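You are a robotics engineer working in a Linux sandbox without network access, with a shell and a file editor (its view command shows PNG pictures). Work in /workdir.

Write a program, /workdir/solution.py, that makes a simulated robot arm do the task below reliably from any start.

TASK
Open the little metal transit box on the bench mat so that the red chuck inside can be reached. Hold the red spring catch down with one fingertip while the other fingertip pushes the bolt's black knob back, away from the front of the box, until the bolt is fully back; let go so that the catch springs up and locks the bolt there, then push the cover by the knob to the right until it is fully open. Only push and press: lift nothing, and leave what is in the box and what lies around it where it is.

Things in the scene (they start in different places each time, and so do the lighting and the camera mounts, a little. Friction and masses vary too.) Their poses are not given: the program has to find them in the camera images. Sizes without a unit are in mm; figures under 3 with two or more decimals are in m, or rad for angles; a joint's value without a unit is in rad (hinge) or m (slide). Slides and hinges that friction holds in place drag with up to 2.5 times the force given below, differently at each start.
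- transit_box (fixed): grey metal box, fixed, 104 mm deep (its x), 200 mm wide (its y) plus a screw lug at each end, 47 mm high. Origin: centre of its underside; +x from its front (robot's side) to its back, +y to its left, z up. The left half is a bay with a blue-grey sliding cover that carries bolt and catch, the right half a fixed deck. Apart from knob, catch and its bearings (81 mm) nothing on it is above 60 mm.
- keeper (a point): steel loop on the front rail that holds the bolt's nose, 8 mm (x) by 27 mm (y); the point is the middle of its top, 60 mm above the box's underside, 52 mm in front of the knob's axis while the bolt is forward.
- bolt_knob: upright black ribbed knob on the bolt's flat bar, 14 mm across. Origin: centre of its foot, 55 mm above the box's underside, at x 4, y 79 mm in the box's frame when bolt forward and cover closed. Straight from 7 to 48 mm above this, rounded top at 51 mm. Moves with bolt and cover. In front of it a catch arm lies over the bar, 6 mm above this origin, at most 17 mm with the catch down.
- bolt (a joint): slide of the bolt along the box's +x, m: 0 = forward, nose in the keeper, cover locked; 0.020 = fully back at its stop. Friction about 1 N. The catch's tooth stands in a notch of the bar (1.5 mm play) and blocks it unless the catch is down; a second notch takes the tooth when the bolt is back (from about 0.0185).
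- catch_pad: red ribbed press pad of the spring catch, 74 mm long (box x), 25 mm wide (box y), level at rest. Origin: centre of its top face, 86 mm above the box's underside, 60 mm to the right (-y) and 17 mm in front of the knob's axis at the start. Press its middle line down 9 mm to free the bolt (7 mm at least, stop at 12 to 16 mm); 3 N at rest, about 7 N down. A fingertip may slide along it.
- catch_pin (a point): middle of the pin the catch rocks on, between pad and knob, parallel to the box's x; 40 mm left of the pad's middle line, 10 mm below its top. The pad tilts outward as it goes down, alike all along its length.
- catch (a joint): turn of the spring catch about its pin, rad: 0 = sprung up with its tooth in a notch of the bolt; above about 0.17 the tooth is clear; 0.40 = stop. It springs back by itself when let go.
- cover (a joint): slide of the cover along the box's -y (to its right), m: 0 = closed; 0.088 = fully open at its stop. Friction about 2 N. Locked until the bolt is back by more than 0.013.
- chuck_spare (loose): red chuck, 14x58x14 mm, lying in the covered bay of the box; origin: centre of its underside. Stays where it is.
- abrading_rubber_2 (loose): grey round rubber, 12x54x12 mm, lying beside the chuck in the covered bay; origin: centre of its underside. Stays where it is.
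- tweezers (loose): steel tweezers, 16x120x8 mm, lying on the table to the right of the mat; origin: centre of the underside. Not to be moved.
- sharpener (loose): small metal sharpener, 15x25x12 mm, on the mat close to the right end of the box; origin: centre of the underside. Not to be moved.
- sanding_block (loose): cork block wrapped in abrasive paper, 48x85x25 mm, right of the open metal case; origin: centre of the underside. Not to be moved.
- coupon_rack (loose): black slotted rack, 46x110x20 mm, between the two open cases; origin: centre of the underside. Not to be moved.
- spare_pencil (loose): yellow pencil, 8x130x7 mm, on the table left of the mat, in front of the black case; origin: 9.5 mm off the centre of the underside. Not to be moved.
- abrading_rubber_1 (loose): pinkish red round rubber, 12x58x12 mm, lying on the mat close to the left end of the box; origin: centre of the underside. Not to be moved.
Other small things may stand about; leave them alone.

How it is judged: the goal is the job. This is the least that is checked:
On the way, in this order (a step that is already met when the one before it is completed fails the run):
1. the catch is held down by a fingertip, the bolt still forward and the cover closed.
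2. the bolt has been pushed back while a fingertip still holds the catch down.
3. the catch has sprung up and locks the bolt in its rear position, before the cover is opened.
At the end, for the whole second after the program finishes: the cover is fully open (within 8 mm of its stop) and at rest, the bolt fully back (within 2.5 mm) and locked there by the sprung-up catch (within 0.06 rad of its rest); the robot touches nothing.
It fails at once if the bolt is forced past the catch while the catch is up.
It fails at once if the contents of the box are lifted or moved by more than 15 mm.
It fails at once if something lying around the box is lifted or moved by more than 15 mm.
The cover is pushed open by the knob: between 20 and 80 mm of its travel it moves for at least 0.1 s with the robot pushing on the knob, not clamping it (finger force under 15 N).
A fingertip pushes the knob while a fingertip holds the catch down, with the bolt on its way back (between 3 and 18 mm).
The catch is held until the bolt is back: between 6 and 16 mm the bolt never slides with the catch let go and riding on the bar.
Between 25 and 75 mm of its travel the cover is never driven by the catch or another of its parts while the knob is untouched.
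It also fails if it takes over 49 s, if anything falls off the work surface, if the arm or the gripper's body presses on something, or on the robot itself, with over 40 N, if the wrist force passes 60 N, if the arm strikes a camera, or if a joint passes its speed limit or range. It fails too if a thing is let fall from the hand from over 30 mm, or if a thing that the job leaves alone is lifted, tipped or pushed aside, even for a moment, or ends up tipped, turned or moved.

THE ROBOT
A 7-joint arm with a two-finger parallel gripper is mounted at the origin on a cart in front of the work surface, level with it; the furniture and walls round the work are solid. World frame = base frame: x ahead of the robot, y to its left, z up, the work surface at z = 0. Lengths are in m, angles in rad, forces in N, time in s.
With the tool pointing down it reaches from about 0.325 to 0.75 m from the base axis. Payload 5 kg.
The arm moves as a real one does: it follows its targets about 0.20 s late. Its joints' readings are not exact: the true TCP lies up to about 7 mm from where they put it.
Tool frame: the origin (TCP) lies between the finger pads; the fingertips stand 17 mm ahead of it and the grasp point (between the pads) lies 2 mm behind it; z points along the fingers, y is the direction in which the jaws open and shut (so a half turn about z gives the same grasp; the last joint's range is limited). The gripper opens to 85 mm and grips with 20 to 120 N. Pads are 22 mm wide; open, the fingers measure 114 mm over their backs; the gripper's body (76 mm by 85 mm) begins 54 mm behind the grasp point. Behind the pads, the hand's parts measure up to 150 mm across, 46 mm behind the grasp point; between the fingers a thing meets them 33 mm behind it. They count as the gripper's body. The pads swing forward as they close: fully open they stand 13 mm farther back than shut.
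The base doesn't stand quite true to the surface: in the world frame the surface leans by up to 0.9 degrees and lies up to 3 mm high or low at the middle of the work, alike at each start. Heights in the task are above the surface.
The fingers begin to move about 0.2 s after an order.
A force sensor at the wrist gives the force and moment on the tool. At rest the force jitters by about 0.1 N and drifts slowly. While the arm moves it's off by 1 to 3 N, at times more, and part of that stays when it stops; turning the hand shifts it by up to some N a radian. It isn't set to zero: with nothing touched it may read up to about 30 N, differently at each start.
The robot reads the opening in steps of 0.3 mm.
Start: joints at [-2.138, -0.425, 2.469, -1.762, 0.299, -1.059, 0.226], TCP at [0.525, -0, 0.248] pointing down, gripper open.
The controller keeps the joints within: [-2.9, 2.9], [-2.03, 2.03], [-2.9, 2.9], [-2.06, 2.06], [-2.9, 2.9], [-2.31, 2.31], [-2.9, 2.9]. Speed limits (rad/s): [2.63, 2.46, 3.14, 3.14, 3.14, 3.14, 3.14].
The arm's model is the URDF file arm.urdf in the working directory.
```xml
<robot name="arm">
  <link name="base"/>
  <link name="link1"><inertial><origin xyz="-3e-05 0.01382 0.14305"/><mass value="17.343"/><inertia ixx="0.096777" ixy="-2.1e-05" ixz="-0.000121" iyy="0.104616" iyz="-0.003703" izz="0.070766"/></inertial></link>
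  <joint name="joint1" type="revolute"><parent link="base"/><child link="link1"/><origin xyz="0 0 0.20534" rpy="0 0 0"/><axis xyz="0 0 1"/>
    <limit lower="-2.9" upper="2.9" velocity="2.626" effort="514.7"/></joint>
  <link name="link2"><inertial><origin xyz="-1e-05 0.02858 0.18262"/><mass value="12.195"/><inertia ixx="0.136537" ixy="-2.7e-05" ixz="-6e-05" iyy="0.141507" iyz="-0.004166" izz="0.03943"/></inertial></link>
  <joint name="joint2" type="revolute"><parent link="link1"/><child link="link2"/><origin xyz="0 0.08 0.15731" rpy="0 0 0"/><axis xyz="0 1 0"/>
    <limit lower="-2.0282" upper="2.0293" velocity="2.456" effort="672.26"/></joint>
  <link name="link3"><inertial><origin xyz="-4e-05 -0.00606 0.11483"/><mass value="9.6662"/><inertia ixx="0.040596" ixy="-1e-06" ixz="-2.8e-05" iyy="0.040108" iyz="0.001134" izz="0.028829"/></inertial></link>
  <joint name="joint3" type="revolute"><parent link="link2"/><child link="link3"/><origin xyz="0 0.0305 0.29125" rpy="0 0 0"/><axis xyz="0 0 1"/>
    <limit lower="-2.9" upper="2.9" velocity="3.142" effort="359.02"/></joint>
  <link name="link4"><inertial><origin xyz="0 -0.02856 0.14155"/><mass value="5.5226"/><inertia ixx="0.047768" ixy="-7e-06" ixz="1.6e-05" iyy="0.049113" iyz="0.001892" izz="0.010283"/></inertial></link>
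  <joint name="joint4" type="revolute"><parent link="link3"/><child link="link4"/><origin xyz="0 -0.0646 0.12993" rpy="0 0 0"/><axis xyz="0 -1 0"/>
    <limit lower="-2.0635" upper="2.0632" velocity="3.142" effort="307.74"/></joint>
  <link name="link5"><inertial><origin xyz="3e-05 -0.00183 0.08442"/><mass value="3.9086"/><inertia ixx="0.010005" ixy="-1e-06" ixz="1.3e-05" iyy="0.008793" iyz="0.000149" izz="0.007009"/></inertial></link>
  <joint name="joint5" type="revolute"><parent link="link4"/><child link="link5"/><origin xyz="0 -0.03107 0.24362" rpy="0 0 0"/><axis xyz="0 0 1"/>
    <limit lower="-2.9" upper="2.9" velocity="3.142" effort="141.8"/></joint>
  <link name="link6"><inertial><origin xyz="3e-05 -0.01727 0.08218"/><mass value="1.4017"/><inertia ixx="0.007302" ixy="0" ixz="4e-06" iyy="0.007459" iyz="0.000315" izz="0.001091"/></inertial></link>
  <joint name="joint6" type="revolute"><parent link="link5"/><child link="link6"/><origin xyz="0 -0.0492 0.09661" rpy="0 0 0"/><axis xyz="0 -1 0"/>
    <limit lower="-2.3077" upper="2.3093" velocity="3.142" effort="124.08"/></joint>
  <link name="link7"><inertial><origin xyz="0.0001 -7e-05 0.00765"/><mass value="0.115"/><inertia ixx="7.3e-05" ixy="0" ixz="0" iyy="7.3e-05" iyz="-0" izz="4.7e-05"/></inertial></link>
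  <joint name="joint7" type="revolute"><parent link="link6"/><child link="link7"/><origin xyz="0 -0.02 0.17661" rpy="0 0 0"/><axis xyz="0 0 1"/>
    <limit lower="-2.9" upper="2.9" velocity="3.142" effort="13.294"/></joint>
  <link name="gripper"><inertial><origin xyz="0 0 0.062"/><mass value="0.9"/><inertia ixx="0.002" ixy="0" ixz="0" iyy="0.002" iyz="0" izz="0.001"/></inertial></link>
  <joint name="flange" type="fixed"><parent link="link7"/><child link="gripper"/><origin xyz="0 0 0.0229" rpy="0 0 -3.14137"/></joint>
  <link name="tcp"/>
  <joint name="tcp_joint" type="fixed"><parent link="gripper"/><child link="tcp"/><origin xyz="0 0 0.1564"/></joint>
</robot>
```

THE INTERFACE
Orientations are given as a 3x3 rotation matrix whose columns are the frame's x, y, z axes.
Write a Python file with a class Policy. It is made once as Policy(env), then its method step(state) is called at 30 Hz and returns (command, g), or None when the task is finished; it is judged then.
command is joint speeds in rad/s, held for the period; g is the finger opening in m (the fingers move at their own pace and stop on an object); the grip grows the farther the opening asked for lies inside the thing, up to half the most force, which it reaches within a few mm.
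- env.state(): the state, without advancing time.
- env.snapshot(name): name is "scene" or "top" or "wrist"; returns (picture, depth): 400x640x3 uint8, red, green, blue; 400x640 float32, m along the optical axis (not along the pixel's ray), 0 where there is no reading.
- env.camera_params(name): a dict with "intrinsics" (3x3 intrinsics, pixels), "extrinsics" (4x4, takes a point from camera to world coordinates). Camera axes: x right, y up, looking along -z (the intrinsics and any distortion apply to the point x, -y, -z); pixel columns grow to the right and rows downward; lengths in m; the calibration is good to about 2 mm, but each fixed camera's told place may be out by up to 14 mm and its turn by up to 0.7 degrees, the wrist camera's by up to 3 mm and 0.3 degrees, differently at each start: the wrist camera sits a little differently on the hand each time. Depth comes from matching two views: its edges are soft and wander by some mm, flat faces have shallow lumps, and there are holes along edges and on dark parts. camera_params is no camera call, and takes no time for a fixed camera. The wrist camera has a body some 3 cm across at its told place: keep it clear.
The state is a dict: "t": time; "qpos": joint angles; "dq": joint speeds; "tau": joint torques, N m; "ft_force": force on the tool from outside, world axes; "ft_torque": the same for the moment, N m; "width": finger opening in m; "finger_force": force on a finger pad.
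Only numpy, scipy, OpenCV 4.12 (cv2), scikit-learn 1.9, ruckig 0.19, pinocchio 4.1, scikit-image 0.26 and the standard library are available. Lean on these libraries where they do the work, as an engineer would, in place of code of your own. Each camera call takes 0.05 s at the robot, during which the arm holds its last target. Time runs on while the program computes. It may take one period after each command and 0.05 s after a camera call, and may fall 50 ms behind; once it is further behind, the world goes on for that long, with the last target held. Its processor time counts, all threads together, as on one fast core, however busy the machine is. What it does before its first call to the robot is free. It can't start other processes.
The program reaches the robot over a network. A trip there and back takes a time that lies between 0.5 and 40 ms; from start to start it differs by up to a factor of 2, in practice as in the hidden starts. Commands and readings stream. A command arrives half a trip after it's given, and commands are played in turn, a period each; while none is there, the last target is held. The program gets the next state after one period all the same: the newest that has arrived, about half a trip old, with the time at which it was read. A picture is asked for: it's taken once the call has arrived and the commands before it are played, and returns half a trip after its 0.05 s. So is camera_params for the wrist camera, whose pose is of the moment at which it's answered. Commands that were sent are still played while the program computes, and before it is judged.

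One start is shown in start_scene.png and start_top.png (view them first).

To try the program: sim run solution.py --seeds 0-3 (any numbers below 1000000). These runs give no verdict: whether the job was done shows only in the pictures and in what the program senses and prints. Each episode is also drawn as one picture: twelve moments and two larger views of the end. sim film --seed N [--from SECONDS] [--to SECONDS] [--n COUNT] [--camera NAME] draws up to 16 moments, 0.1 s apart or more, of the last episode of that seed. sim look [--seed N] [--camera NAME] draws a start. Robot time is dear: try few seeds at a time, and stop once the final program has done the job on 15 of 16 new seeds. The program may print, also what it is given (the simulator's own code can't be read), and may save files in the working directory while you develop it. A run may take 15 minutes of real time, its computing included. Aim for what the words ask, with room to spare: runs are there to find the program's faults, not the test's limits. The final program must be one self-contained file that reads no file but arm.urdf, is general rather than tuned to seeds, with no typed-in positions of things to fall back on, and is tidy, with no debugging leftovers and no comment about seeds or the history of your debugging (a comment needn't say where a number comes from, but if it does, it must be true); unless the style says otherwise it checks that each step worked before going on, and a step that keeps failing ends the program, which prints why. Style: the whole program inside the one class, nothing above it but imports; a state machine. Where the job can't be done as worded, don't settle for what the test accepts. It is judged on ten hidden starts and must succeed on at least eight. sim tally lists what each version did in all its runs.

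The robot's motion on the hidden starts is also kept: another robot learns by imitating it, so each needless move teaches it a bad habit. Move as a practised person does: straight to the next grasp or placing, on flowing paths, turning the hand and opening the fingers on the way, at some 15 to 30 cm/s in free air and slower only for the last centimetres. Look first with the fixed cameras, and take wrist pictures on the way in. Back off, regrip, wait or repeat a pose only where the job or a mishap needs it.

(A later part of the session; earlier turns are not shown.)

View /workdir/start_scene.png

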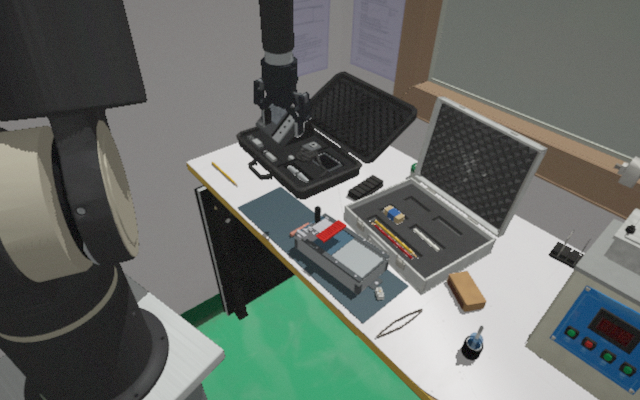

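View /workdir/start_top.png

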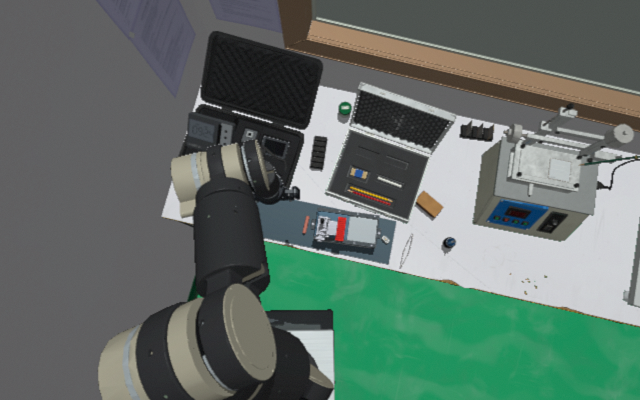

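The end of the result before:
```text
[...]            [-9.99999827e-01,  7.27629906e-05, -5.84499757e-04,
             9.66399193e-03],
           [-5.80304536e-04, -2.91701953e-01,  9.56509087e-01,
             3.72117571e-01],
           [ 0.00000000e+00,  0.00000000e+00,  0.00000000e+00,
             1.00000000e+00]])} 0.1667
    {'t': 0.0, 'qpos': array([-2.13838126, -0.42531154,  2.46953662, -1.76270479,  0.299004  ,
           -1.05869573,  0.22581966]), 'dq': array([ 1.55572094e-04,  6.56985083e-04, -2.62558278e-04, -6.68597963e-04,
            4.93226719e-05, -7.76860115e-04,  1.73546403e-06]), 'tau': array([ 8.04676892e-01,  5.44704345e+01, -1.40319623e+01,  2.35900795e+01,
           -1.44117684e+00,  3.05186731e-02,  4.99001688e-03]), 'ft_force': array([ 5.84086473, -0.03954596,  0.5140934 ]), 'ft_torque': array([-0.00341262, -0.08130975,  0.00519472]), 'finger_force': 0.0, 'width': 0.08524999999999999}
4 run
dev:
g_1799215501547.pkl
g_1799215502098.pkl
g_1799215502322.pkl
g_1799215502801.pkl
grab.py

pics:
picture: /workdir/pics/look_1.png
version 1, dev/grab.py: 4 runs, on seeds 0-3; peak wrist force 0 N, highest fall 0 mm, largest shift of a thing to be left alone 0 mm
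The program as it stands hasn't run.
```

```bash
cd /workdir; cat > dev/v.py <<'E'
import pickle,glob,numpy as np,cv2
fs=sorted(glob.glob('dev/g_*.pkl'))
rows=[]
for f in fs:
    d=pickle.load(open(f,'rb'))
    r=[]
    for n in ['scene','top']:
        im,dep,cp=d[n]
        i=im.astype(int)
        m=((i[...,0]>120)&(i[...,0]>3*i[...,1])&(i[...,0]>3*i[...,2])).astype(np.uint8)
        k,l,s,c=cv2.connectedComponentsWithStats(m)
        j=1+np.argmax(s[1:,4]);u,v=c[j].astype(int)
        K=cp['intrinsics'];T=cp['extrinsics'];z=np.median(dep[l==j])
        print(n,s[j],T@np.array([(u-K[0,2])/K[0,0]*z,-(v-K[1,2])/K[1,1]*z,-z,1]))
        r.append(cv2.resize(im[v-40:v+40,u-55:u+65],None,fx=5,fy=5,interpolation=cv2.INTER_CUBIC))
    rows.append(np.hstack(r))
cv2.imwrite('dev/a.png',np.vstack(rows)[...,::-1])
d=pickle.load(open(fs[0],'rb'))
cv2.imwrite('dev/b.png',np.vstack([pickle.load(open(f,'rb'))['wrist'][0] for f in fs[:2]])[...,::-1])
E
python dev/v.py
```

View /workdir/dev/a.png

View /workdir/dev/b.png

```text
scene [274 196  29  14 173] [ 0.47127008 -0.06388026  0.08146511  1.        ]
top [305 207  14  23 162] [ 0.49043584 -0.07252947  0.09007595  1.        ]
scene [302 220   2   5   6] [ 0.42678472 -0.14758741  0.09544651  1.        ]
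top [332 219  10  25 173] [ 0.46628452 -0.13890213  0.08515141  1.        ]
scene [274 199  28  18 198] [ 0.46728611 -0.0465143   0.07983479  1.        ]
top [300 210  12  24 161] [ 0.471521   -0.06161966  0.09209239  1.        ]
scene [284 213  29  19 228] [ 0.46290268 -0.10883131  0.08082819  1.        ]
top [313 211  13  24 181] [ 0.44959414 -0.0915826   0.08013468  1.        ]
```

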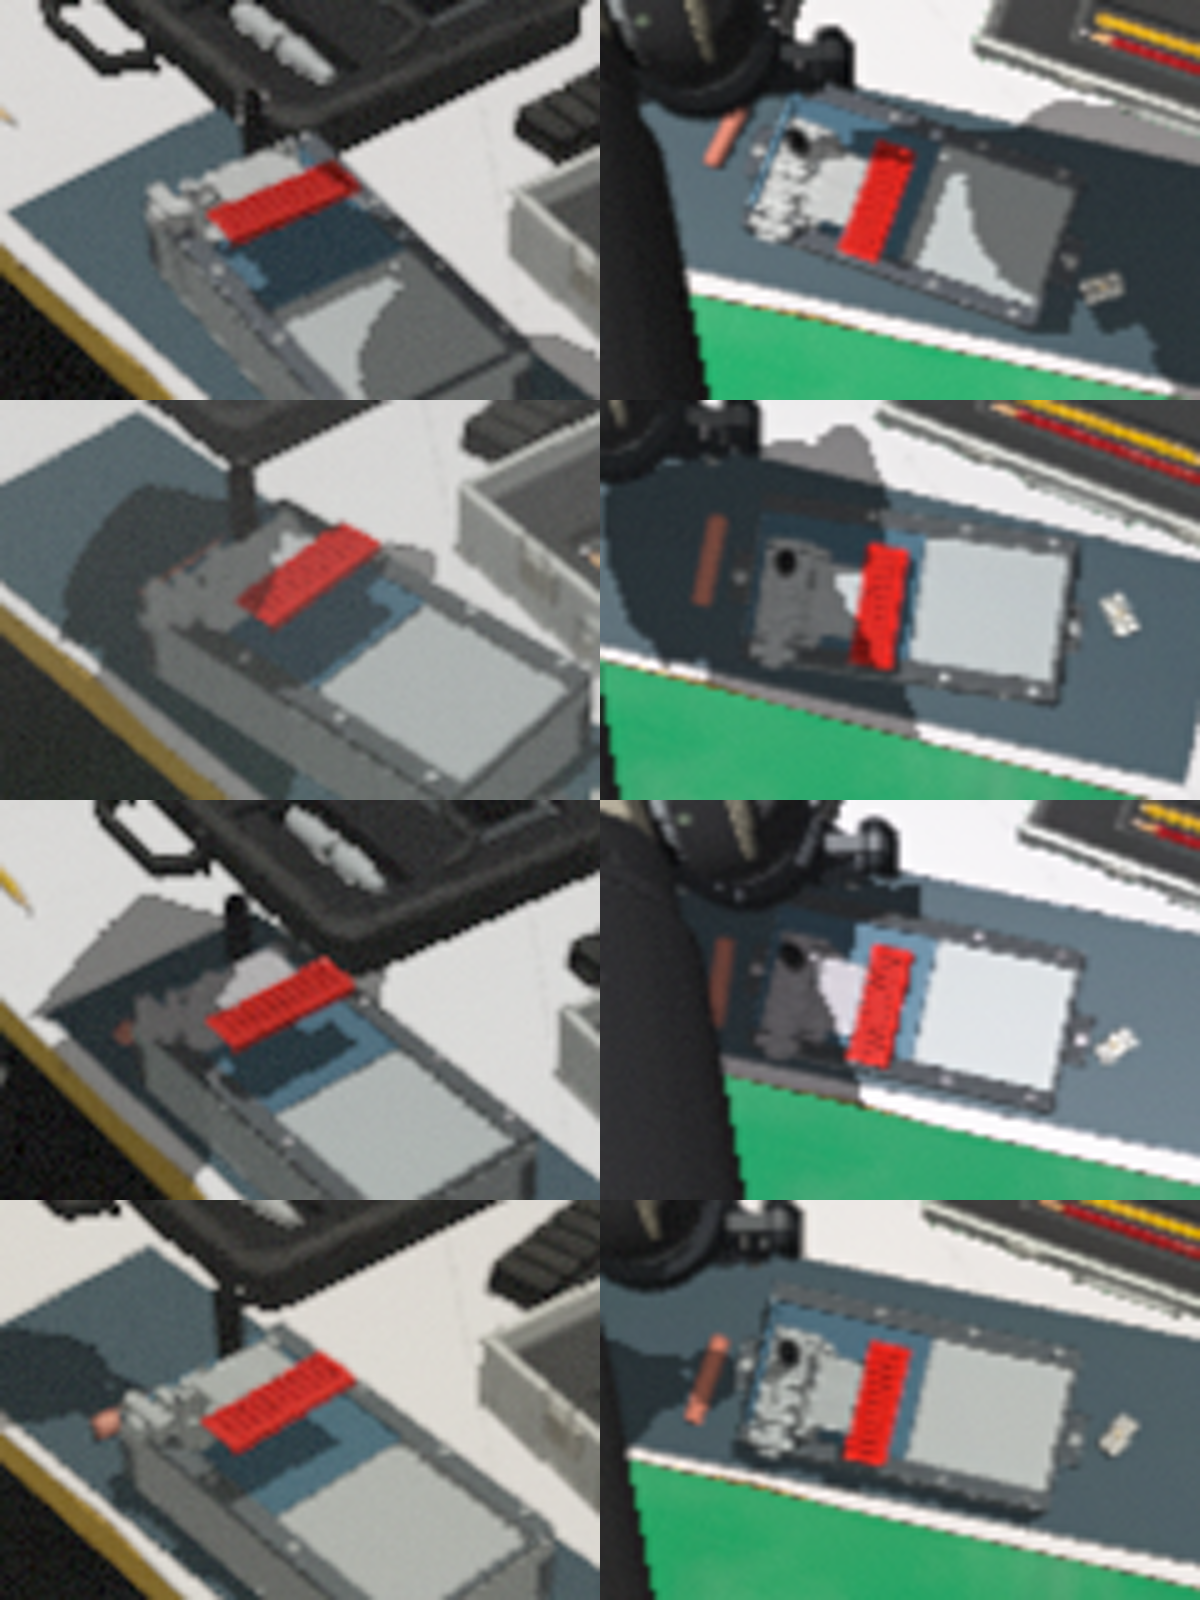

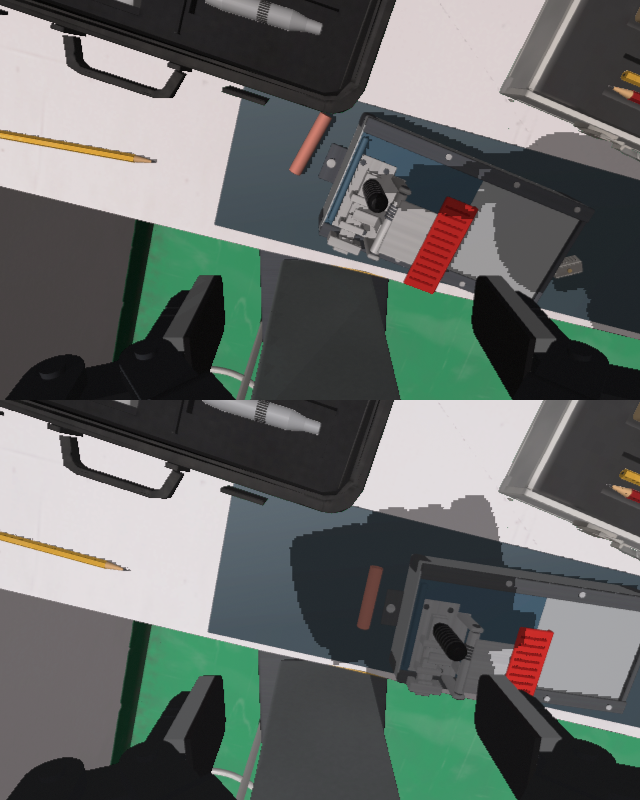

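```bash
cd /workdir; cat > dev/k.py <<'E'
import pickle,glob,numpy as np,cv2,pinocchio as pin
np.set_printoptions(precision=4,suppress=True)
m=pin.buildModelFromUrdf('arm.urdf');D=m.createData();f=m.getFrameId('tcp')
out=[]
for fn in sorted(glob.glob('dev/g_*.pkl')):
    d=pickle.load(open(fn,'rb'));pin.framesForwardKinematics(m,D,d['st']['qpos']);T=D.oMf[f].homogeneous
    im,dep,cp=d['wrist']
    print(np.linalg.inv(T)@cp['extrinsics'])
    a=np.hstack([im[260:380,150:250],im[260:380,460:560]])
    a=(255*(a/255.)**.5).astype(np.uint8)
    z=np.hstack([dep[260:380,150:250],dep[260:380,460:560]])
    z=cv2.applyColorMap(np.clip((z-.1)/.08*255,0,255).astype(np.uint8),cv2.COLORMAP_JET)*(z>0)[...,None]
    out.append(cv2.resize(np.hstack([a,z.astype(np.uint8)]),None,fx=3,fy=3,interpolation=0))
print(T)
cv2.imwrite('dev/a.png',np.vstack(out)[...,::-1])
E
python dev/k.py
cat > dev/ex.py <<'E'
import numpy as np, pickle, time, cv2, pinocchio as pin
class Policy:
    def __init__(s, env):
        s.env=env; s.m=pin.buildModelFromUrdf('arm.urdf'); s.D=s.m.createData(); s.f=s.m.getFrameId('tcp'); s.gen=None; s.log=[]; s.pics=[]
    def fk(s,q):
        pin.framesForwardKinematics(s.m,s.D,q); return s.D.oMf[s.f].homogeneous.copy()
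    def step(s, st):
        s.st=st
        if s.gen is None: s.q=st['qpos'].copy(); s.gen=s.run()
        r=next(s.gen,None); s.log.append((st,s.q.copy()))
        if r is None: pickle.dump((s.log,s.pics),open('/workdir/dev/e_%d.pkl'%int(time.time()*1000),'wb'))
        return r
    def move(s,p,yaw,T,g):
        T0=s.fk(s.q); R0=T0[:3,:3]
        for i in range(1,int(T*30)+1):
            u=i/int(T*30); u=u**3*(10-15*u+6*u*u)
            R=pin.exp3(np.array([0,0,yaw*u]))@R0; P=T0[:3,3]+(p-T0[:3,3])*u
            q=s.q.copy()
            for k in range(2):
                C=s.fk(q); J=pin.computeFrameJacobian(s.m,s.D,q,s.f,pin.LOCAL_WORLD_ALIGNED)
                q=q+np.linalg.pinv(J)@np.r_[P-C[:3,3],pin.log3(R@C[:3,:3].T)]
            v=(q-s.q)*30; s.q=q; yield v,g
    def wait(s,n,g):
        for i in range(n): yield np.zeros(7),g
    def snap(s):
        s.pics.append(s.env.snapshot('wrist')+(s.env.camera_params('wrist'),s.env.state()))
    def run(s):
        im,dep=s.env.snapshot('top');cp=s.env.camera_params('top')
        i=im.astype(int)
        m=((i[...,0]>50)&(i[...,0]>2.6*i[...,1])&(i[...,0]>2.6*i[...,2])).astype(np.uint8)
        k,l,st,c=cv2.connectedComponentsWithStats(m)
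        j=1+np.argmax(st[1:,4]);v,u=np.nonzero(l==j)
        K=cp['intrinsics'];T=cp['extrinsics'];z=np.median(dep[l==j])
        r=(T[:3,:3]@np.array([(u-K[0,2])/K[0,0],-(v-K[1,2])/K[1,1],-np.ones(len(u))])).T
        P=T[:3,3]+r*((.086-T[2,3])/r[:,2])[:,None]
        c=P.mean(0);e=np.linalg.svd(P-c,full_matrices=False)[2][0];e*=np.sign(e[0]);yaw=np.arctan2(e[1],e[0])
        ey=np.array([-e[1],e[0],0]);print(c,yaw)
        s.snap()
        g=.053
        p=c+.03*ey-.005*e
        yield from s.move(p+[0,0,.085],yaw,1.2,g)
        yield from s.wait(20,g); s.snap()
        yield from s.move(p+[0,0,.055],0,.6,g)
        yield from s.wait(20,g); s.snap()
        yield from s.move(p+[0,0,.056],0,.2,.085)
        yield from s.wait(25,.085); s.snap()
E
sim run dev/ex.py --seeds 0-1
```

View /workdir/dev/a.png

```text
[[-0.0001  0.9567  0.2911  0.0725]
 [ 1.     -0.0002  0.001  -0.0097]
 [ 0.001   0.2911 -0.9567 -0.1241]
 [ 0.      0.      0.      1.    ]]
[[-0.      0.9567  0.2909  0.0726]
 [ 1.     -0.0003  0.001  -0.0097]
 [ 0.0011  0.2909 -0.9567 -0.1242]
 [ 0.      0.      0.      1.    ]]
[[-0.      0.9567  0.291   0.0726]
 [ 1.     -0.0003  0.0009 -0.0097]
 [ 0.001   0.291  -0.9567 -0.1241]
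 [ 0.      0.      0.      1.    ]]
[[-0.0001  0.9567  0.291   0.0726]
 [ 1.     -0.0002  0.001  -0.0097]
 [ 0.001   0.291  -0.9567 -0.1241]
 [ 0.      0.      0.      1.    ]]
[[ 1.     -0.     -0.0007  0.5247]
 [-0.     -1.     -0.0004 -0.0001]
 [-0.0007  0.0004 -1.      0.248 ]
 [ 0.      0.      0.      1.    ]]
seed 0: ran (5.78 s)
  peaks (forces smoothed over 0.04 s; joint_speed as a share of its limit): {'wrist_N': 0.6, 'joint_speed': 0.13}
  printed:
    [ 0.4627778  -0.14037466  0.086     ] -0.12269956833680279
seed 1: ran (5.78 s)
  peaks (forces smoothed over 0.04 s; joint_speed as a share of its limit): {'wrist_N': 0.96, 'joint_speed': 0.16}
  printed:
    [ 0.44766745 -0.09126445  0.086     ] -0.2574736491724012
seed 0 drawn, picture: /workdir/pics/film_6_0.png
seed 1 drawn, picture: /workdir/pics/film_6_1.png
2 run
```

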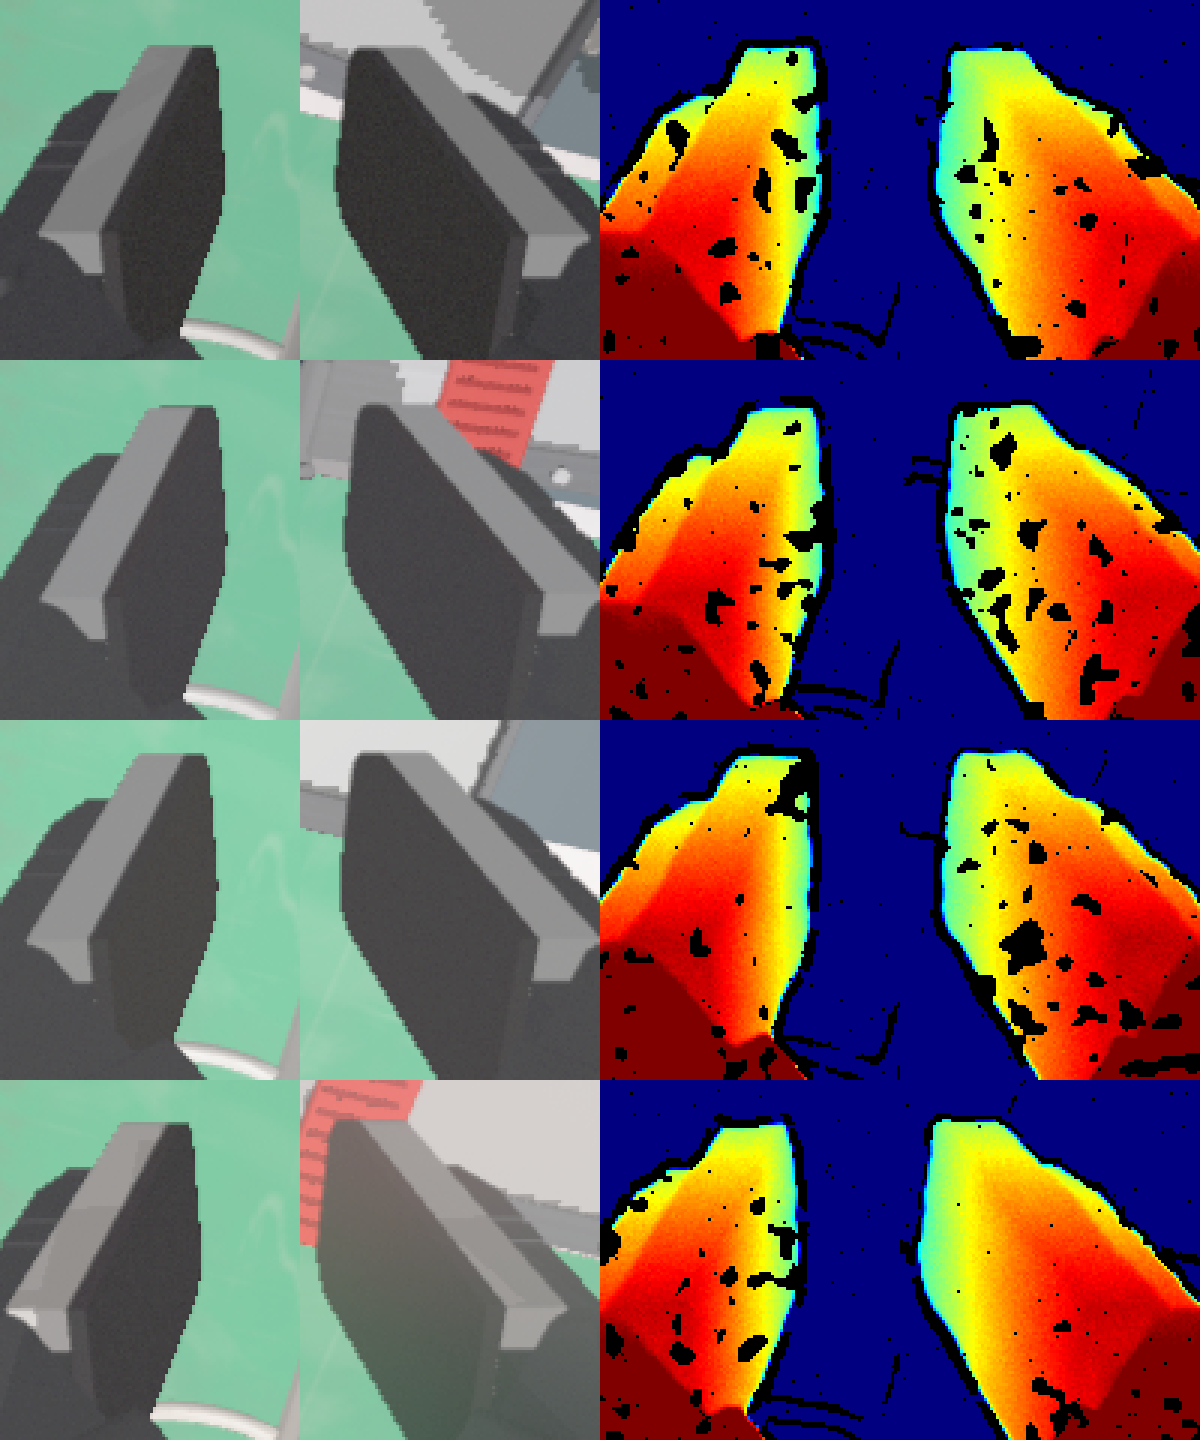

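```bash
cd /workdir; cat > dev/k2.py <<'E'
import pickle,glob,numpy as np,cv2,pinocchio as pin
np.set_printoptions(precision=4,suppress=True,linewidth=200)
m=pin.buildModelFromUrdf('arm.urdf');D=m.createData();f=m.getFrameId('tcp')
def fk(q):
    pin.framesForwardKinematics(m,D,q);return D.oMf[f].homogeneous.copy()
out=[]
for fn in sorted(glob.glob('dev/e_*.pkl')):
    log,pics=pickle.load(open(fn,'rb'))
    out.append(np.vstack([p[0] for p in pics[1:]]))
    for p in pics: print((np.linalg.inv(fk(p[3]['qpos']))@p[2]['extrinsics'])[:3,3],p[3]['width'])
cv2.imwrite('dev/a.png',np.hstack(out)[...,::-1])
for st,q in log[:100:2]:
    print('%.3f'%st['t'],fk(q)[:3,3],fk(st['qpos'])[:3,3],(st['ft_force']-log[0][0]['ft_force']).round(2),round(st['width'],4))
print(q)
E
python dev/k2.py
```

View /workdir/dev/a.png

View /workdir/pics/film_6_0.png

```text
[ 0.0726 -0.0097 -0.1241] 0.08524999999999999
[ 0.0726 -0.0097 -0.1241] 0.052855
[ 0.0726 -0.0097 -0.1242] 0.052855
[ 0.0726 -0.0098 -0.1241] 0.084909
[ 0.0726 -0.0097 -0.1242] 0.08524999999999999
[ 0.0726 -0.0097 -0.1241] 0.052855
[ 0.0726 -0.0097 -0.1241] 0.052855
[ 0.0726 -0.0097 -0.1241] 0.084909
0.000 [ 0.5247 -0.0001  0.248 ] [ 0.5247 -0.0001  0.248 ] [0. 0. 0.] 0.0852
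0.183 [ 0.5244 -0.0004  0.2476] [ 0.5247 -0.0001  0.248 ] [0.06 0.08 0.08] 0.0852
0.250 [ 0.5231 -0.0014  0.2464] [ 0.5247 -0.0001  0.248 ] [-0.05  0.02 -0.3 ] 0.0852
0.317 [ 0.5207 -0.0034  0.2439] [ 0.5247 -0.0001  0.248 ] [0.06 0.16 0.32] 0.0852
0.383 [ 0.517  -0.0064  0.2401] [ 0.5245 -0.0007  0.2476] [-0.04  0.07 -0.06] 0.0788
0.450 [ 0.5121 -0.0105  0.2349] [ 0.5235 -0.002   0.2463] [-0.01  0.38  0.59] 0.0699
0.517 [ 0.506  -0.0155  0.2286] [ 0.5213 -0.0039  0.244 ] [-0.4   0.88  0.8 ] 0.0604
0.583 [ 0.499  -0.0212  0.2213] [ 0.5181 -0.0064  0.2406] [0.58 1.62 0.61] 0.0532
0.650 [ 0.4915 -0.0274  0.2135] [ 0.5137 -0.0098  0.2362] [ 0.31  0.51 -0.61] 0.0529
0.717 [ 0.4837 -0.0337  0.2055] [ 0.5084 -0.014   0.2307] [ 0.45  0.14 -0.99] 0.0529
0.783 [ 0.4762 -0.0399  0.1977] [ 0.5022 -0.0188  0.2243] [ 0.06  0.23 -0.62] 0.0529
0.850 [ 0.4692 -0.0456  0.1905] [ 0.4952 -0.0244  0.2172] [-0.85 -0.48 -0.17] 0.0529
0.917 [ 0.4631 -0.0506  0.1841] [ 0.4879 -0.0301  0.2097] [-1.12  0.06 -0.41] 0.0529
0.983 [ 0.4582 -0.0547  0.179 ] [ 0.4806 -0.036   0.2022] [-0.04 -0.69 -0.02] 0.0529
1.050 [ 0.4545 -0.0577  0.1751] [ 0.4737 -0.0413  0.1951] [-1.74 -0.77  0.76] 0.0529
1.117 [ 0.4521 -0.0597  0.1727] [ 0.4684 -0.0455  0.1891] [-2.05 -0.98 -0.81] 0.0529
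1.183 [ 0.4508 -0.0607  0.1714] [ 0.4671 -0.0479  0.1852] [-2.07 -0.47 -0.52] 0.0529
1.250 [ 0.4505 -0.061   0.171 ] [ 0.4686 -0.0492  0.183 ] [-0.95 -0.5   0.05] 0.0529
1.317 [ 0.4505 -0.061   0.171 ] [ 0.4707 -0.05    0.1818] [-0.94 -0.56  0.7 ] 0.0529
1.383 [ 0.4505 -0.061   0.171 ] [ 0.472  -0.0505  0.1808] [-0.63 -0.26  0.35] 0.0529
1.450 [ 0.4505 -0.061   0.171 ] [ 0.4727 -0.0508  0.1802] [-0.69 -0.28 -0.19] 0.0529
1.517 [ 0.4505 -0.061   0.171 ] [ 0.473  -0.0507  0.1799] [-1.27 -0.59  0.16] 0.0529
1.583 [ 0.4505 -0.061   0.171 ] [ 0.4733 -0.0505  0.1798] [-1.16 -0.39  0.1 ] 0.0529
1.650 [ 0.4505 -0.061   0.171 ] [ 0.4734 -0.0504  0.1798] [-1.08 -0.2   0.19] 0.0529
1.717 [ 0.4505 -0.061   0.171 ] [ 0.4734 -0.0504  0.1797] [-1.01 -0.48  0.2 ] 0.0529
1.783 [ 0.4505 -0.061   0.171 ] [ 0.4734 -0.0504  0.1797] [-1.06 -0.48  0.01] 0.0529
1.850 [ 0.4505 -0.061   0.171 ] [ 0.4734 -0.0503  0.1797] [-1.01 -0.38  0.33] 0.0529
1.917 [ 0.4505 -0.061   0.171 ] [ 0.4734 -0.0503  0.1797] [-1.26 -0.44 -0.03] 0.0529
1.983 [ 0.4505 -0.061   0.171 ] [ 0.4734 -0.0503  0.1797] [-1.09 -0.46  0.2 ] 0.0529
2.117 [ 0.4505 -0.061   0.1699] [ 0.4734 -0.0505  0.1797] [-1.11 -0.48  0.06] 0.0529
2.183 [ 0.4505 -0.061   0.167 ] [ 0.4734 -0.0505  0.1796] [-1.14 -0.31 -0.14] 0.0529
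2.250 [ 0.4505 -0.061   0.162 ] [ 0.4736 -0.0502  0.1795] [-0.82 -0.5   0.04] 0.0529
2.317 [ 0.4505 -0.061   0.156 ] [ 0.4743 -0.0496  0.1789] [-0.8  -0.2   0.56] 0.0529
2.383 [ 0.4505 -0.061   0.15  ] [ 0.4753 -0.0486  0.1769] [-0.91 -0.21  0.56] 0.0529
2.450 [ 0.4505 -0.061   0.145 ] [ 0.4765 -0.0476  0.1733] [-1.13 -0.89  0.62] 0.0529
2.517 [ 0.4505 -0.061   0.1421] [ 0.4776 -0.0471  0.1683] [-1.32 -0.15  1.13] 0.0529
2.583 [ 0.4505 -0.061   0.141 ] [ 0.4783 -0.0474  0.1625] [-0.78  0.4  -0.02] 0.0529
2.650 [ 0.4505 -0.061   0.141 ] [ 0.4787 -0.0482  0.157 ] [-0.8  -0.15  0.4 ] 0.0529
2.717 [ 0.4505 -0.061   0.141 ] [ 0.4788 -0.049   0.153 ] [-0.88 -0.83 -0.07] 0.0529
2.783 [ 0.4505 -0.061   0.141 ] [ 0.4791 -0.0492  0.151 ] [-1.12 -0.31  0.24] 0.0529
2.850 [ 0.4505 -0.061   0.141 ] [ 0.4797 -0.0486  0.1506] [-0.83 -0.57  0.03] 0.0529
2.917 [ 0.4505 -0.061   0.141 ] [ 0.4804 -0.0476  0.151 ] [-1.36 -0.54 -0.03] 0.0529
2.983 [ 0.4505 -0.061   0.141 ] [ 0.4809 -0.0468  0.1515] [-1.51 -0.43 -0.04] 0.0529
3.050 [ 0.4505 -0.061   0.141 ] [ 0.4811 -0.0462  0.1519] [-1.07 -0.7   0.  ] 0.0529
3.117 [ 0.4505 -0.061   0.141 ] [ 0.4812 -0.046   0.1519] [-0.96 -0.46  0.1 ] 0.0529
3.183 [ 0.4505 -0.061   0.141 ] [ 0.4812 -0.0459  0.1517] [-1.06 -0.27  0.07] 0.0529
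3.250 [ 0.4505 -0.061   0.141 ] [ 0.4811 -0.046   0.1515] [-0.72 -0.22 -0.2 ] 0.0529
3.317 [ 0.4505 -0.061   0.141 ] [ 0.481  -0.0461  0.1513] [-1.22 -0.36 -0.05] 0.0529
3.450 [ 0.4505 -0.061   0.1415] [ 0.4808 -0.0462  0.1509] [-1.3  -0.12  0.17] 0.0529
3.517 [ 0.4505 -0.061   0.142 ] [ 0.4808 -0.0462  0.1509] [-1.17 -0.37  0.08] 0.0529
[-2.1996 -0.4767  2.513  -2.1165  0.4438 -0.6795  0.2713]
```

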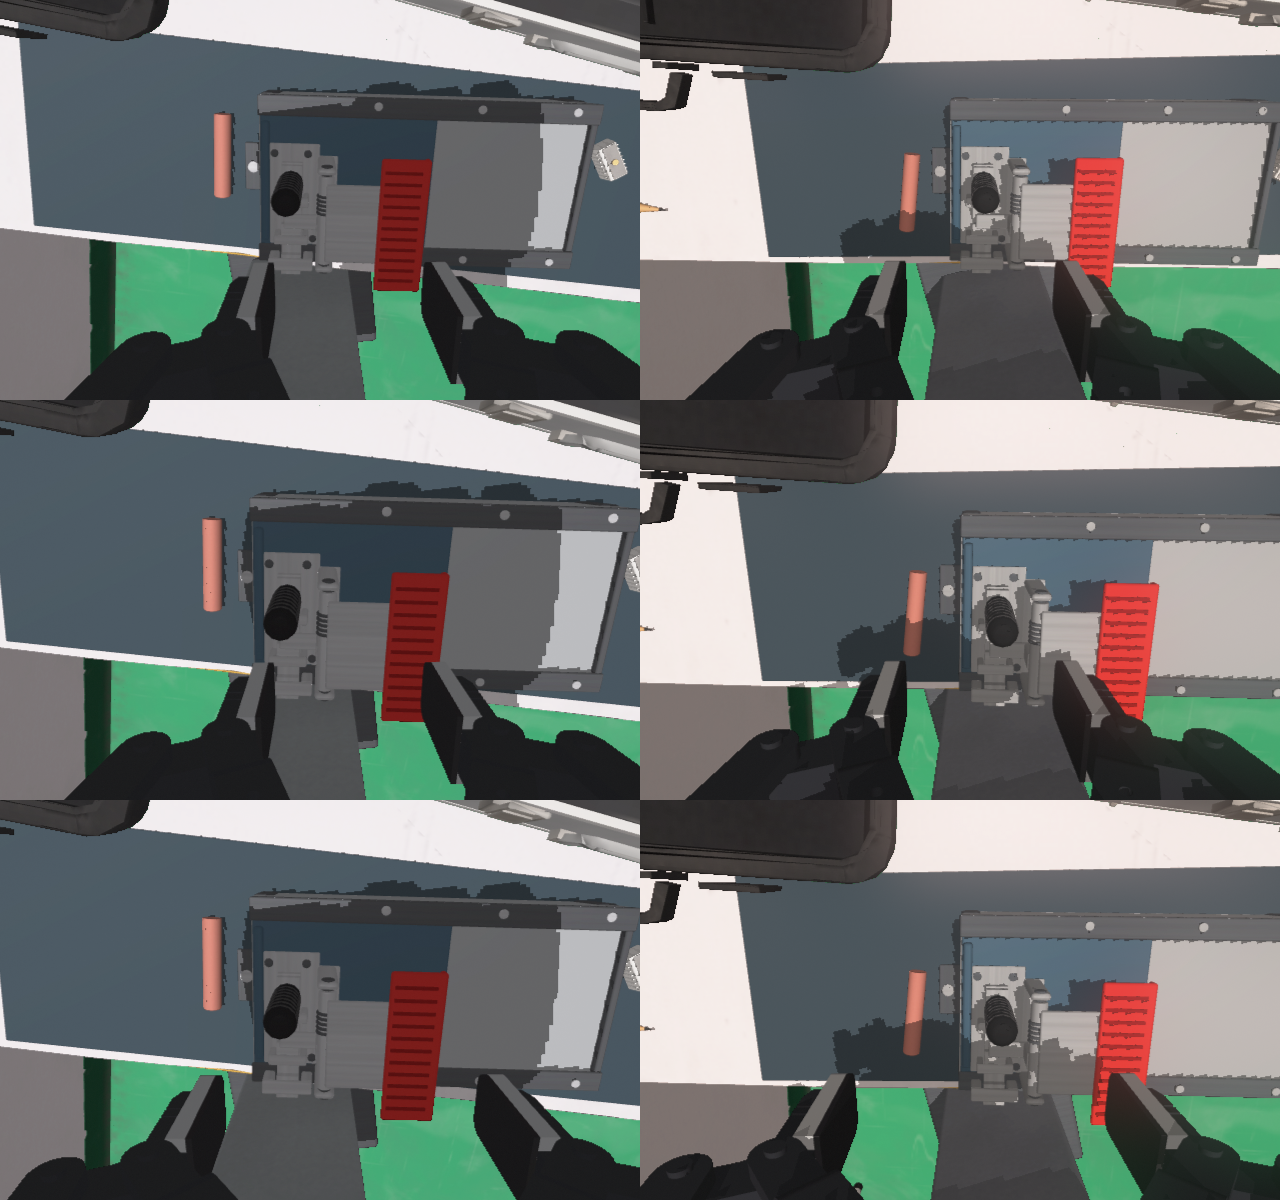

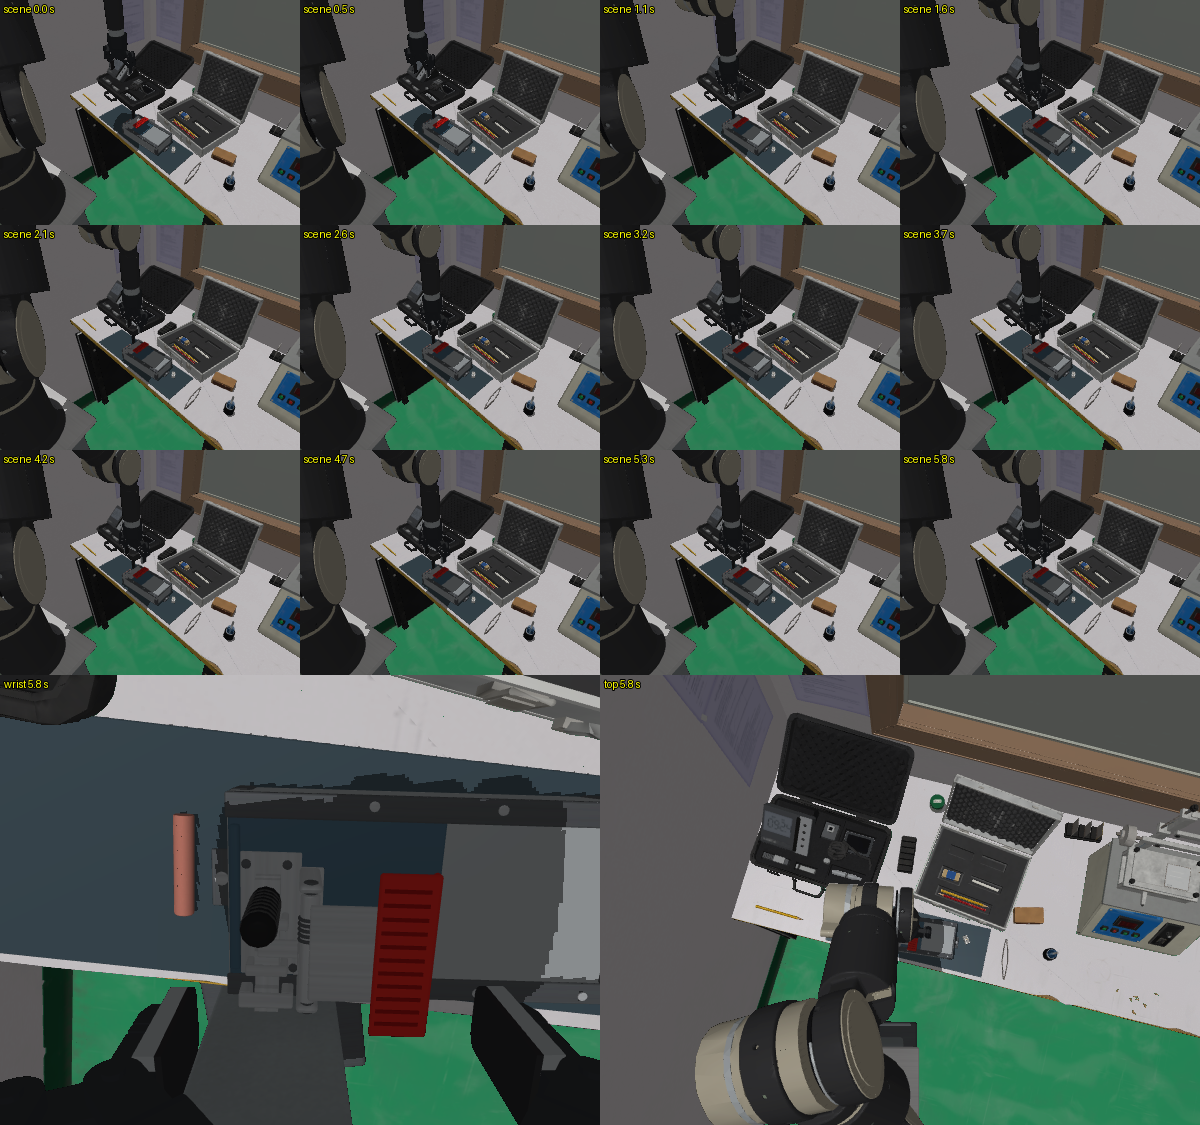

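```bash
cd /workdir; cat > dev/k3.py <<'E'
import numpy as np,pinocchio as pin
np.set_printoptions(precision=3,suppress=True,linewidth=200)
m=pin.buildModelFromUrdf('arm.urdf');D=m.createData();f=m.getFrameId('tcp')
def fk(q):
    pin.framesForwardKinematics(m,D,q);return D.oMf[f].homogeneous.copy()
q0=np.array([-2.138, -0.425, 2.469, -1.762, 0.299, -1.059, 0.226])
def ik(q,P,yaw):
    R=pin.exp3(np.array([0,0,yaw]))@np.diag([1,-1,-1.])
    for k in range(60):
        C=fk(q); J=pin.computeFrameJacobian(m,D,q,f,pin.LOCAL_WORLD_ALIGNED)
        e=np.r_[P-C[:3,3],pin.log3(R@C[:3,:3].T)]
        d=np.linalg.pinv(J)@e; q=q+d*min(1,.05/(abs(d).max()+1e-9))
    return q,J
for P in ([.45,-.06,.17],[.42,-.03,.09],[.40,-.15,.11]):
    P=np.array(P)
    for sg in (1,-1):
        q,J=ik(q0,P,-.25); print(P,sg); n0=None
        for i in range(14):
            n=np.linalg.svd(J)[2][-1]
            n*= sg*np.sign(n[0]) if n0 is None else np.sign(n@n0); n0=n
            pin.forwardKinematics(m,D,q)
            print(q,'elbow',D.oMi[4].translation, np.linalg.svd(J)[1][-1].round(3))
            q,J=ik(q+.15*n,P,-.25)
E
python dev/k3.py
```

```text
[ 0.45 -0.06  0.17] 1
[-2.13  -0.408  2.433 -2.109  0.387 -0.754  0.306] elbow [0.203 0.024 0.766] 0.122
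[-2.099 -0.453  2.358 -2.098  0.462 -0.767  0.217] elbow [0.207 0.045 0.761] 0.128
[-2.078 -0.503  2.289 -2.084  0.539 -0.786  0.127] elbow [0.212 0.066 0.755] 0.138
[-2.063 -0.557  2.225 -2.07   0.618 -0.811  0.037] elbow [0.217 0.087 0.747] 0.149
[-2.055 -0.615  2.164 -2.055  0.696 -0.843 -0.052] elbow [0.223 0.108 0.737] 0.161
[-2.051 -0.677  2.105 -2.04   0.774 -0.88  -0.139] elbow [0.229 0.129 0.726] 0.175
[-2.052 -0.741  2.047 -2.025  0.85  -0.925 -0.222] elbow [0.236 0.15  0.712] 0.189
[-2.056 -0.809  1.99  -2.011  0.924 -0.976 -0.301] elbow [0.244 0.17  0.696] 0.204
[-2.064 -0.879  1.932 -1.998  0.995 -1.033 -0.376] elbow [0.253 0.189 0.678] 0.207
[-2.074 -0.952  1.874 -1.985  1.063 -1.097 -0.446] elbow [0.262 0.207 0.657] 0.208
[-2.088 -1.027  1.816 -1.974  1.127 -1.166 -0.509] elbow [0.272 0.223 0.634] 0.209
[-2.105 -1.104  1.756 -1.963  1.188 -1.241 -0.567] elbow [0.282 0.237 0.609] 0.211
[-2.125 -1.181  1.696 -1.952  1.246 -1.32  -0.619] elbow [0.293 0.248 0.582] 0.213
[-2.147 -1.259  1.634 -1.942  1.3   -1.403 -0.665] elbow [0.304 0.257 0.553] 0.215
[ 0.45 -0.06  0.17] -1
[-2.13  -0.408  2.433 -2.109  0.387 -0.754  0.306] elbow [0.203 0.024 0.766] 0.122
[-2.171 -0.369  2.515 -2.116  0.317 -0.747  0.39 ] elbow [0.2   0.004 0.769] 0.119
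[-2.223 -0.338  2.606 -2.12   0.253 -0.744  0.469] elbow [ 0.198 -0.015  0.771] 0.121
[-2.286 -0.315  2.702 -2.119  0.195 -0.746  0.541] elbow [ 0.196 -0.032  0.772] 0.128
[-2.357 -0.299  2.803 -2.112  0.144 -0.752  0.605] elbow [ 0.194 -0.048  0.771] 0.137
[-2.434 -0.29   2.907 -2.102  0.097 -0.76   0.662] elbow [ 0.193 -0.063  0.771] 0.148
[-2.516 -0.287  3.011 -2.088  0.053 -0.77   0.712] elbow [ 0.192 -0.076  0.769] 0.157
[-2.601 -0.288  3.116 -2.071  0.01  -0.783  0.758] elbow [ 0.191 -0.089  0.767] 0.165
[-2.688 -0.294  3.22  -2.051 -0.032 -0.797  0.8  ] elbow [ 0.191 -0.102  0.764] 0.17
[-2.775 -0.303  3.323 -2.031 -0.074 -0.814  0.84 ] elbow [ 0.19  -0.114  0.761] 0.174
[-2.864 -0.315  3.425 -2.009 -0.117 -0.833  0.877] elbow [ 0.189 -0.125  0.757] 0.178
[-2.952 -0.331  3.526 -1.986 -0.162 -0.854  0.913] elbow [ 0.189 -0.137  0.753] 0.18
[-3.039 -0.349  3.627 -1.963 -0.209 -0.878  0.947] elbow [ 0.189 -0.149  0.748] 0.182
[-3.125 -0.37   3.727 -1.941 -0.257 -0.904  0.98 ] elbow [ 0.188 -0.161  0.742] 0.185
[ 0.42 -0.03  0.09] 1
[-2.173 -0.542  2.639 -2.239  0.565 -0.483  0.267] elbow [0.246 0.062 0.74 ] 0.151
[-2.147 -0.575  2.577 -2.227  0.648 -0.503  0.171] elbow [0.247 0.078 0.735] 0.153
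[-2.124 -0.612  2.515 -2.214  0.73  -0.529  0.075] elbow [0.249 0.094 0.729] 0.156
[-2.104 -0.652  2.454 -2.201  0.812 -0.56  -0.02 ] elbow [0.252 0.111 0.722] 0.159
[-2.087 -0.697  2.393 -2.188  0.891 -0.596 -0.112] elbow [0.254 0.128 0.714] 0.162
[-2.073 -0.746  2.332 -2.177  0.969 -0.639 -0.202] elbow [0.257 0.146 0.704] 0.164
[-2.062 -0.799  2.27  -2.165  1.044 -0.688 -0.288] elbow [0.26  0.164 0.692] 0.167
[-2.053 -0.858  2.208 -2.155  1.116 -0.744 -0.37 ] elbow [0.264 0.183 0.677] 0.169
[-2.047 -0.921  2.145 -2.146  1.184 -0.807 -0.446] elbow [0.268 0.202 0.661] 0.172
[-2.043 -0.989  2.082 -2.138  1.248 -0.876 -0.516] elbow [0.273 0.221 0.641] 0.175
[-2.043 -1.062  2.02  -2.13   1.307 -0.952 -0.578] elbow [0.278 0.239 0.619] 0.178
[-2.045 -1.137  1.957 -2.123  1.362 -1.034 -0.634] elbow [0.283 0.256 0.594] 0.183
[-2.051 -1.216  1.895 -2.117  1.412 -1.12  -0.682] elbow [0.289 0.271 0.567] 0.188
[-2.06  -1.296  1.832 -2.111  1.458 -1.21  -0.723] elbow [0.295 0.283 0.537] 0.194
[ 0.42 -0.03  0.09] -1
[-2.173 -0.542  2.639 -2.239  0.565 -0.483  0.267] elbow [0.246 0.062 0.74 ] 0.151
[-2.203 -0.512  2.703 -2.251  0.481 -0.467  0.363] elbow [0.244 0.047 0.743] 0.15
[-2.238 -0.485  2.768 -2.261  0.398 -0.455  0.459] elbow [0.243 0.032 0.746] 0.15
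[-2.278 -0.462  2.836 -2.269  0.315 -0.448  0.552] elbow [0.242 0.018 0.748] 0.15
[-2.324 -0.442  2.906 -2.275  0.233 -0.446  0.643] elbow [0.24  0.003 0.75 ] 0.15
[-2.375 -0.426  2.98  -2.277  0.154 -0.448  0.73 ] elbow [ 0.239 -0.012  0.751] 0.148
[-2.434 -0.413  3.058 -2.276  0.076 -0.454  0.813] elbow [ 0.238 -0.026  0.751] 0.146
[-2.498 -0.404  3.139 -2.272  0.002 -0.466  0.889] elbow [ 0.238 -0.041  0.75 ] 0.142
[-2.569 -0.4    3.224 -2.263 -0.069 -0.481  0.96 ] elbow [ 0.237 -0.055  0.749] 0.138
[-2.644 -0.4    3.311 -2.25  -0.137 -0.501  1.023] elbow [ 0.236 -0.07   0.746] 0.135
[-2.723 -0.403  3.399 -2.235 -0.201 -0.524  1.081] elbow [ 0.235 -0.085  0.744] 0.133
[-2.805 -0.411  3.489 -2.216 -0.263 -0.552  1.132] elbow [ 0.235 -0.099  0.74 ] 0.133
[-2.889 -0.423  3.58  -2.196 -0.322 -0.582  1.178] elbow [ 0.234 -0.114  0.735] 0.133
[-2.974 -0.439  3.671 -2.175 -0.38  -0.617  1.22 ] elbow [ 0.233 -0.129  0.73 ] 0.135
[ 0.4  -0.15  0.11] 1
[-2.441 -0.484  2.614 -2.226  0.474 -0.539  0.059] elbow [ 0.235 -0.02   0.751] 0.141
[-2.411 -0.518  2.547 -2.215  0.554 -0.555 -0.035] elbow [ 0.241 -0.004  0.746] 0.144
[-2.386 -0.557  2.483 -2.202  0.636 -0.576 -0.13 ] elbow [0.248 0.012 0.741] 0.148
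[-2.365 -0.599  2.42  -2.189  0.716 -0.603 -0.225] elbow [0.256 0.028 0.735] 0.154
[-2.349 -0.645  2.359 -2.176  0.796 -0.635 -0.318] elbow [0.264 0.045 0.727] 0.16
[-2.336 -0.695  2.298 -2.162  0.875 -0.674 -0.408] elbow [0.272 0.062 0.717] 0.166
[-2.326 -0.75   2.237 -2.15   0.951 -0.718 -0.496] elbow [0.281 0.079 0.705] 0.172
[-2.319 -0.809  2.177 -2.138  1.025 -0.769 -0.58 ] elbow [0.29  0.096 0.692] 0.176
[-2.315 -0.872  2.116 -2.127  1.096 -0.827 -0.659] elbow [0.3   0.114 0.676] 0.179
[-2.314 -0.94   2.055 -2.117  1.163 -0.892 -0.732] elbow [0.311 0.13  0.657] 0.182
[-2.316 -1.011  1.995 -2.107  1.225 -0.963 -0.799] elbow [0.322 0.146 0.636] 0.185
[-2.321 -1.086  1.933 -2.099  1.284 -1.04  -0.86 ] elbow [0.333 0.161 0.612] 0.189
[-2.329 -1.164  1.872 -2.091  1.338 -1.123 -0.913] elbow [0.343 0.174 0.586] 0.193
[-2.34  -1.243  1.81  -2.084  1.388 -1.209 -0.96 ] elbow [0.354 0.184 0.558] 0.198
[ 0.4  -0.15  0.11] -1
[-2.441 -0.484  2.614 -2.226  0.474 -0.539  0.059] elbow [ 0.235 -0.02   0.751] 0.141
[-2.478 -0.453  2.684 -2.236  0.394 -0.528  0.152] elbow [ 0.229 -0.035  0.754] 0.139
[-2.52  -0.426  2.758 -2.243  0.316 -0.521  0.243] elbow [ 0.223 -0.05   0.756] 0.14
[-2.57  -0.404  2.836 -2.247  0.24  -0.52   0.33 ] elbow [ 0.217 -0.065  0.758] 0.142
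[-2.627 -0.386  2.919 -2.248  0.168 -0.522  0.412] elbow [ 0.212 -0.08   0.758] 0.144
[-2.691 -0.373  3.005 -2.244  0.098 -0.529  0.488] elbow [ 0.207 -0.094  0.758] 0.146
[-2.762 -0.365  3.095 -2.237  0.033 -0.54   0.558] elbow [ 0.202 -0.108  0.757] 0.147
[-2.837 -0.362  3.186 -2.225 -0.03  -0.555  0.622] elbow [ 0.197 -0.121  0.756] 0.148
[-2.916 -0.363  3.279 -2.211 -0.09  -0.573  0.68 ] elbow [ 0.193 -0.135  0.753] 0.147
[-2.999 -0.368  3.373 -2.194 -0.148 -0.594  0.732] elbow [ 0.188 -0.148  0.75 ] 0.147
[-3.083 -0.376  3.467 -2.174 -0.204 -0.619  0.78 ] elbow [ 0.184 -0.161  0.747] 0.147
[-3.168 -0.389  3.561 -2.154 -0.26  -0.646  0.823] elbow [ 0.179 -0.174  0.742] 0.148
[-3.254 -0.405  3.655 -2.132 -0.314 -0.676  0.864] elbow [ 0.175 -0.188  0.737] 0.15
[-3.34  -0.425  3.749 -2.11  -0.369 -0.71   0.901] elbow [ 0.171 -0.201  0.731] 0.152
```

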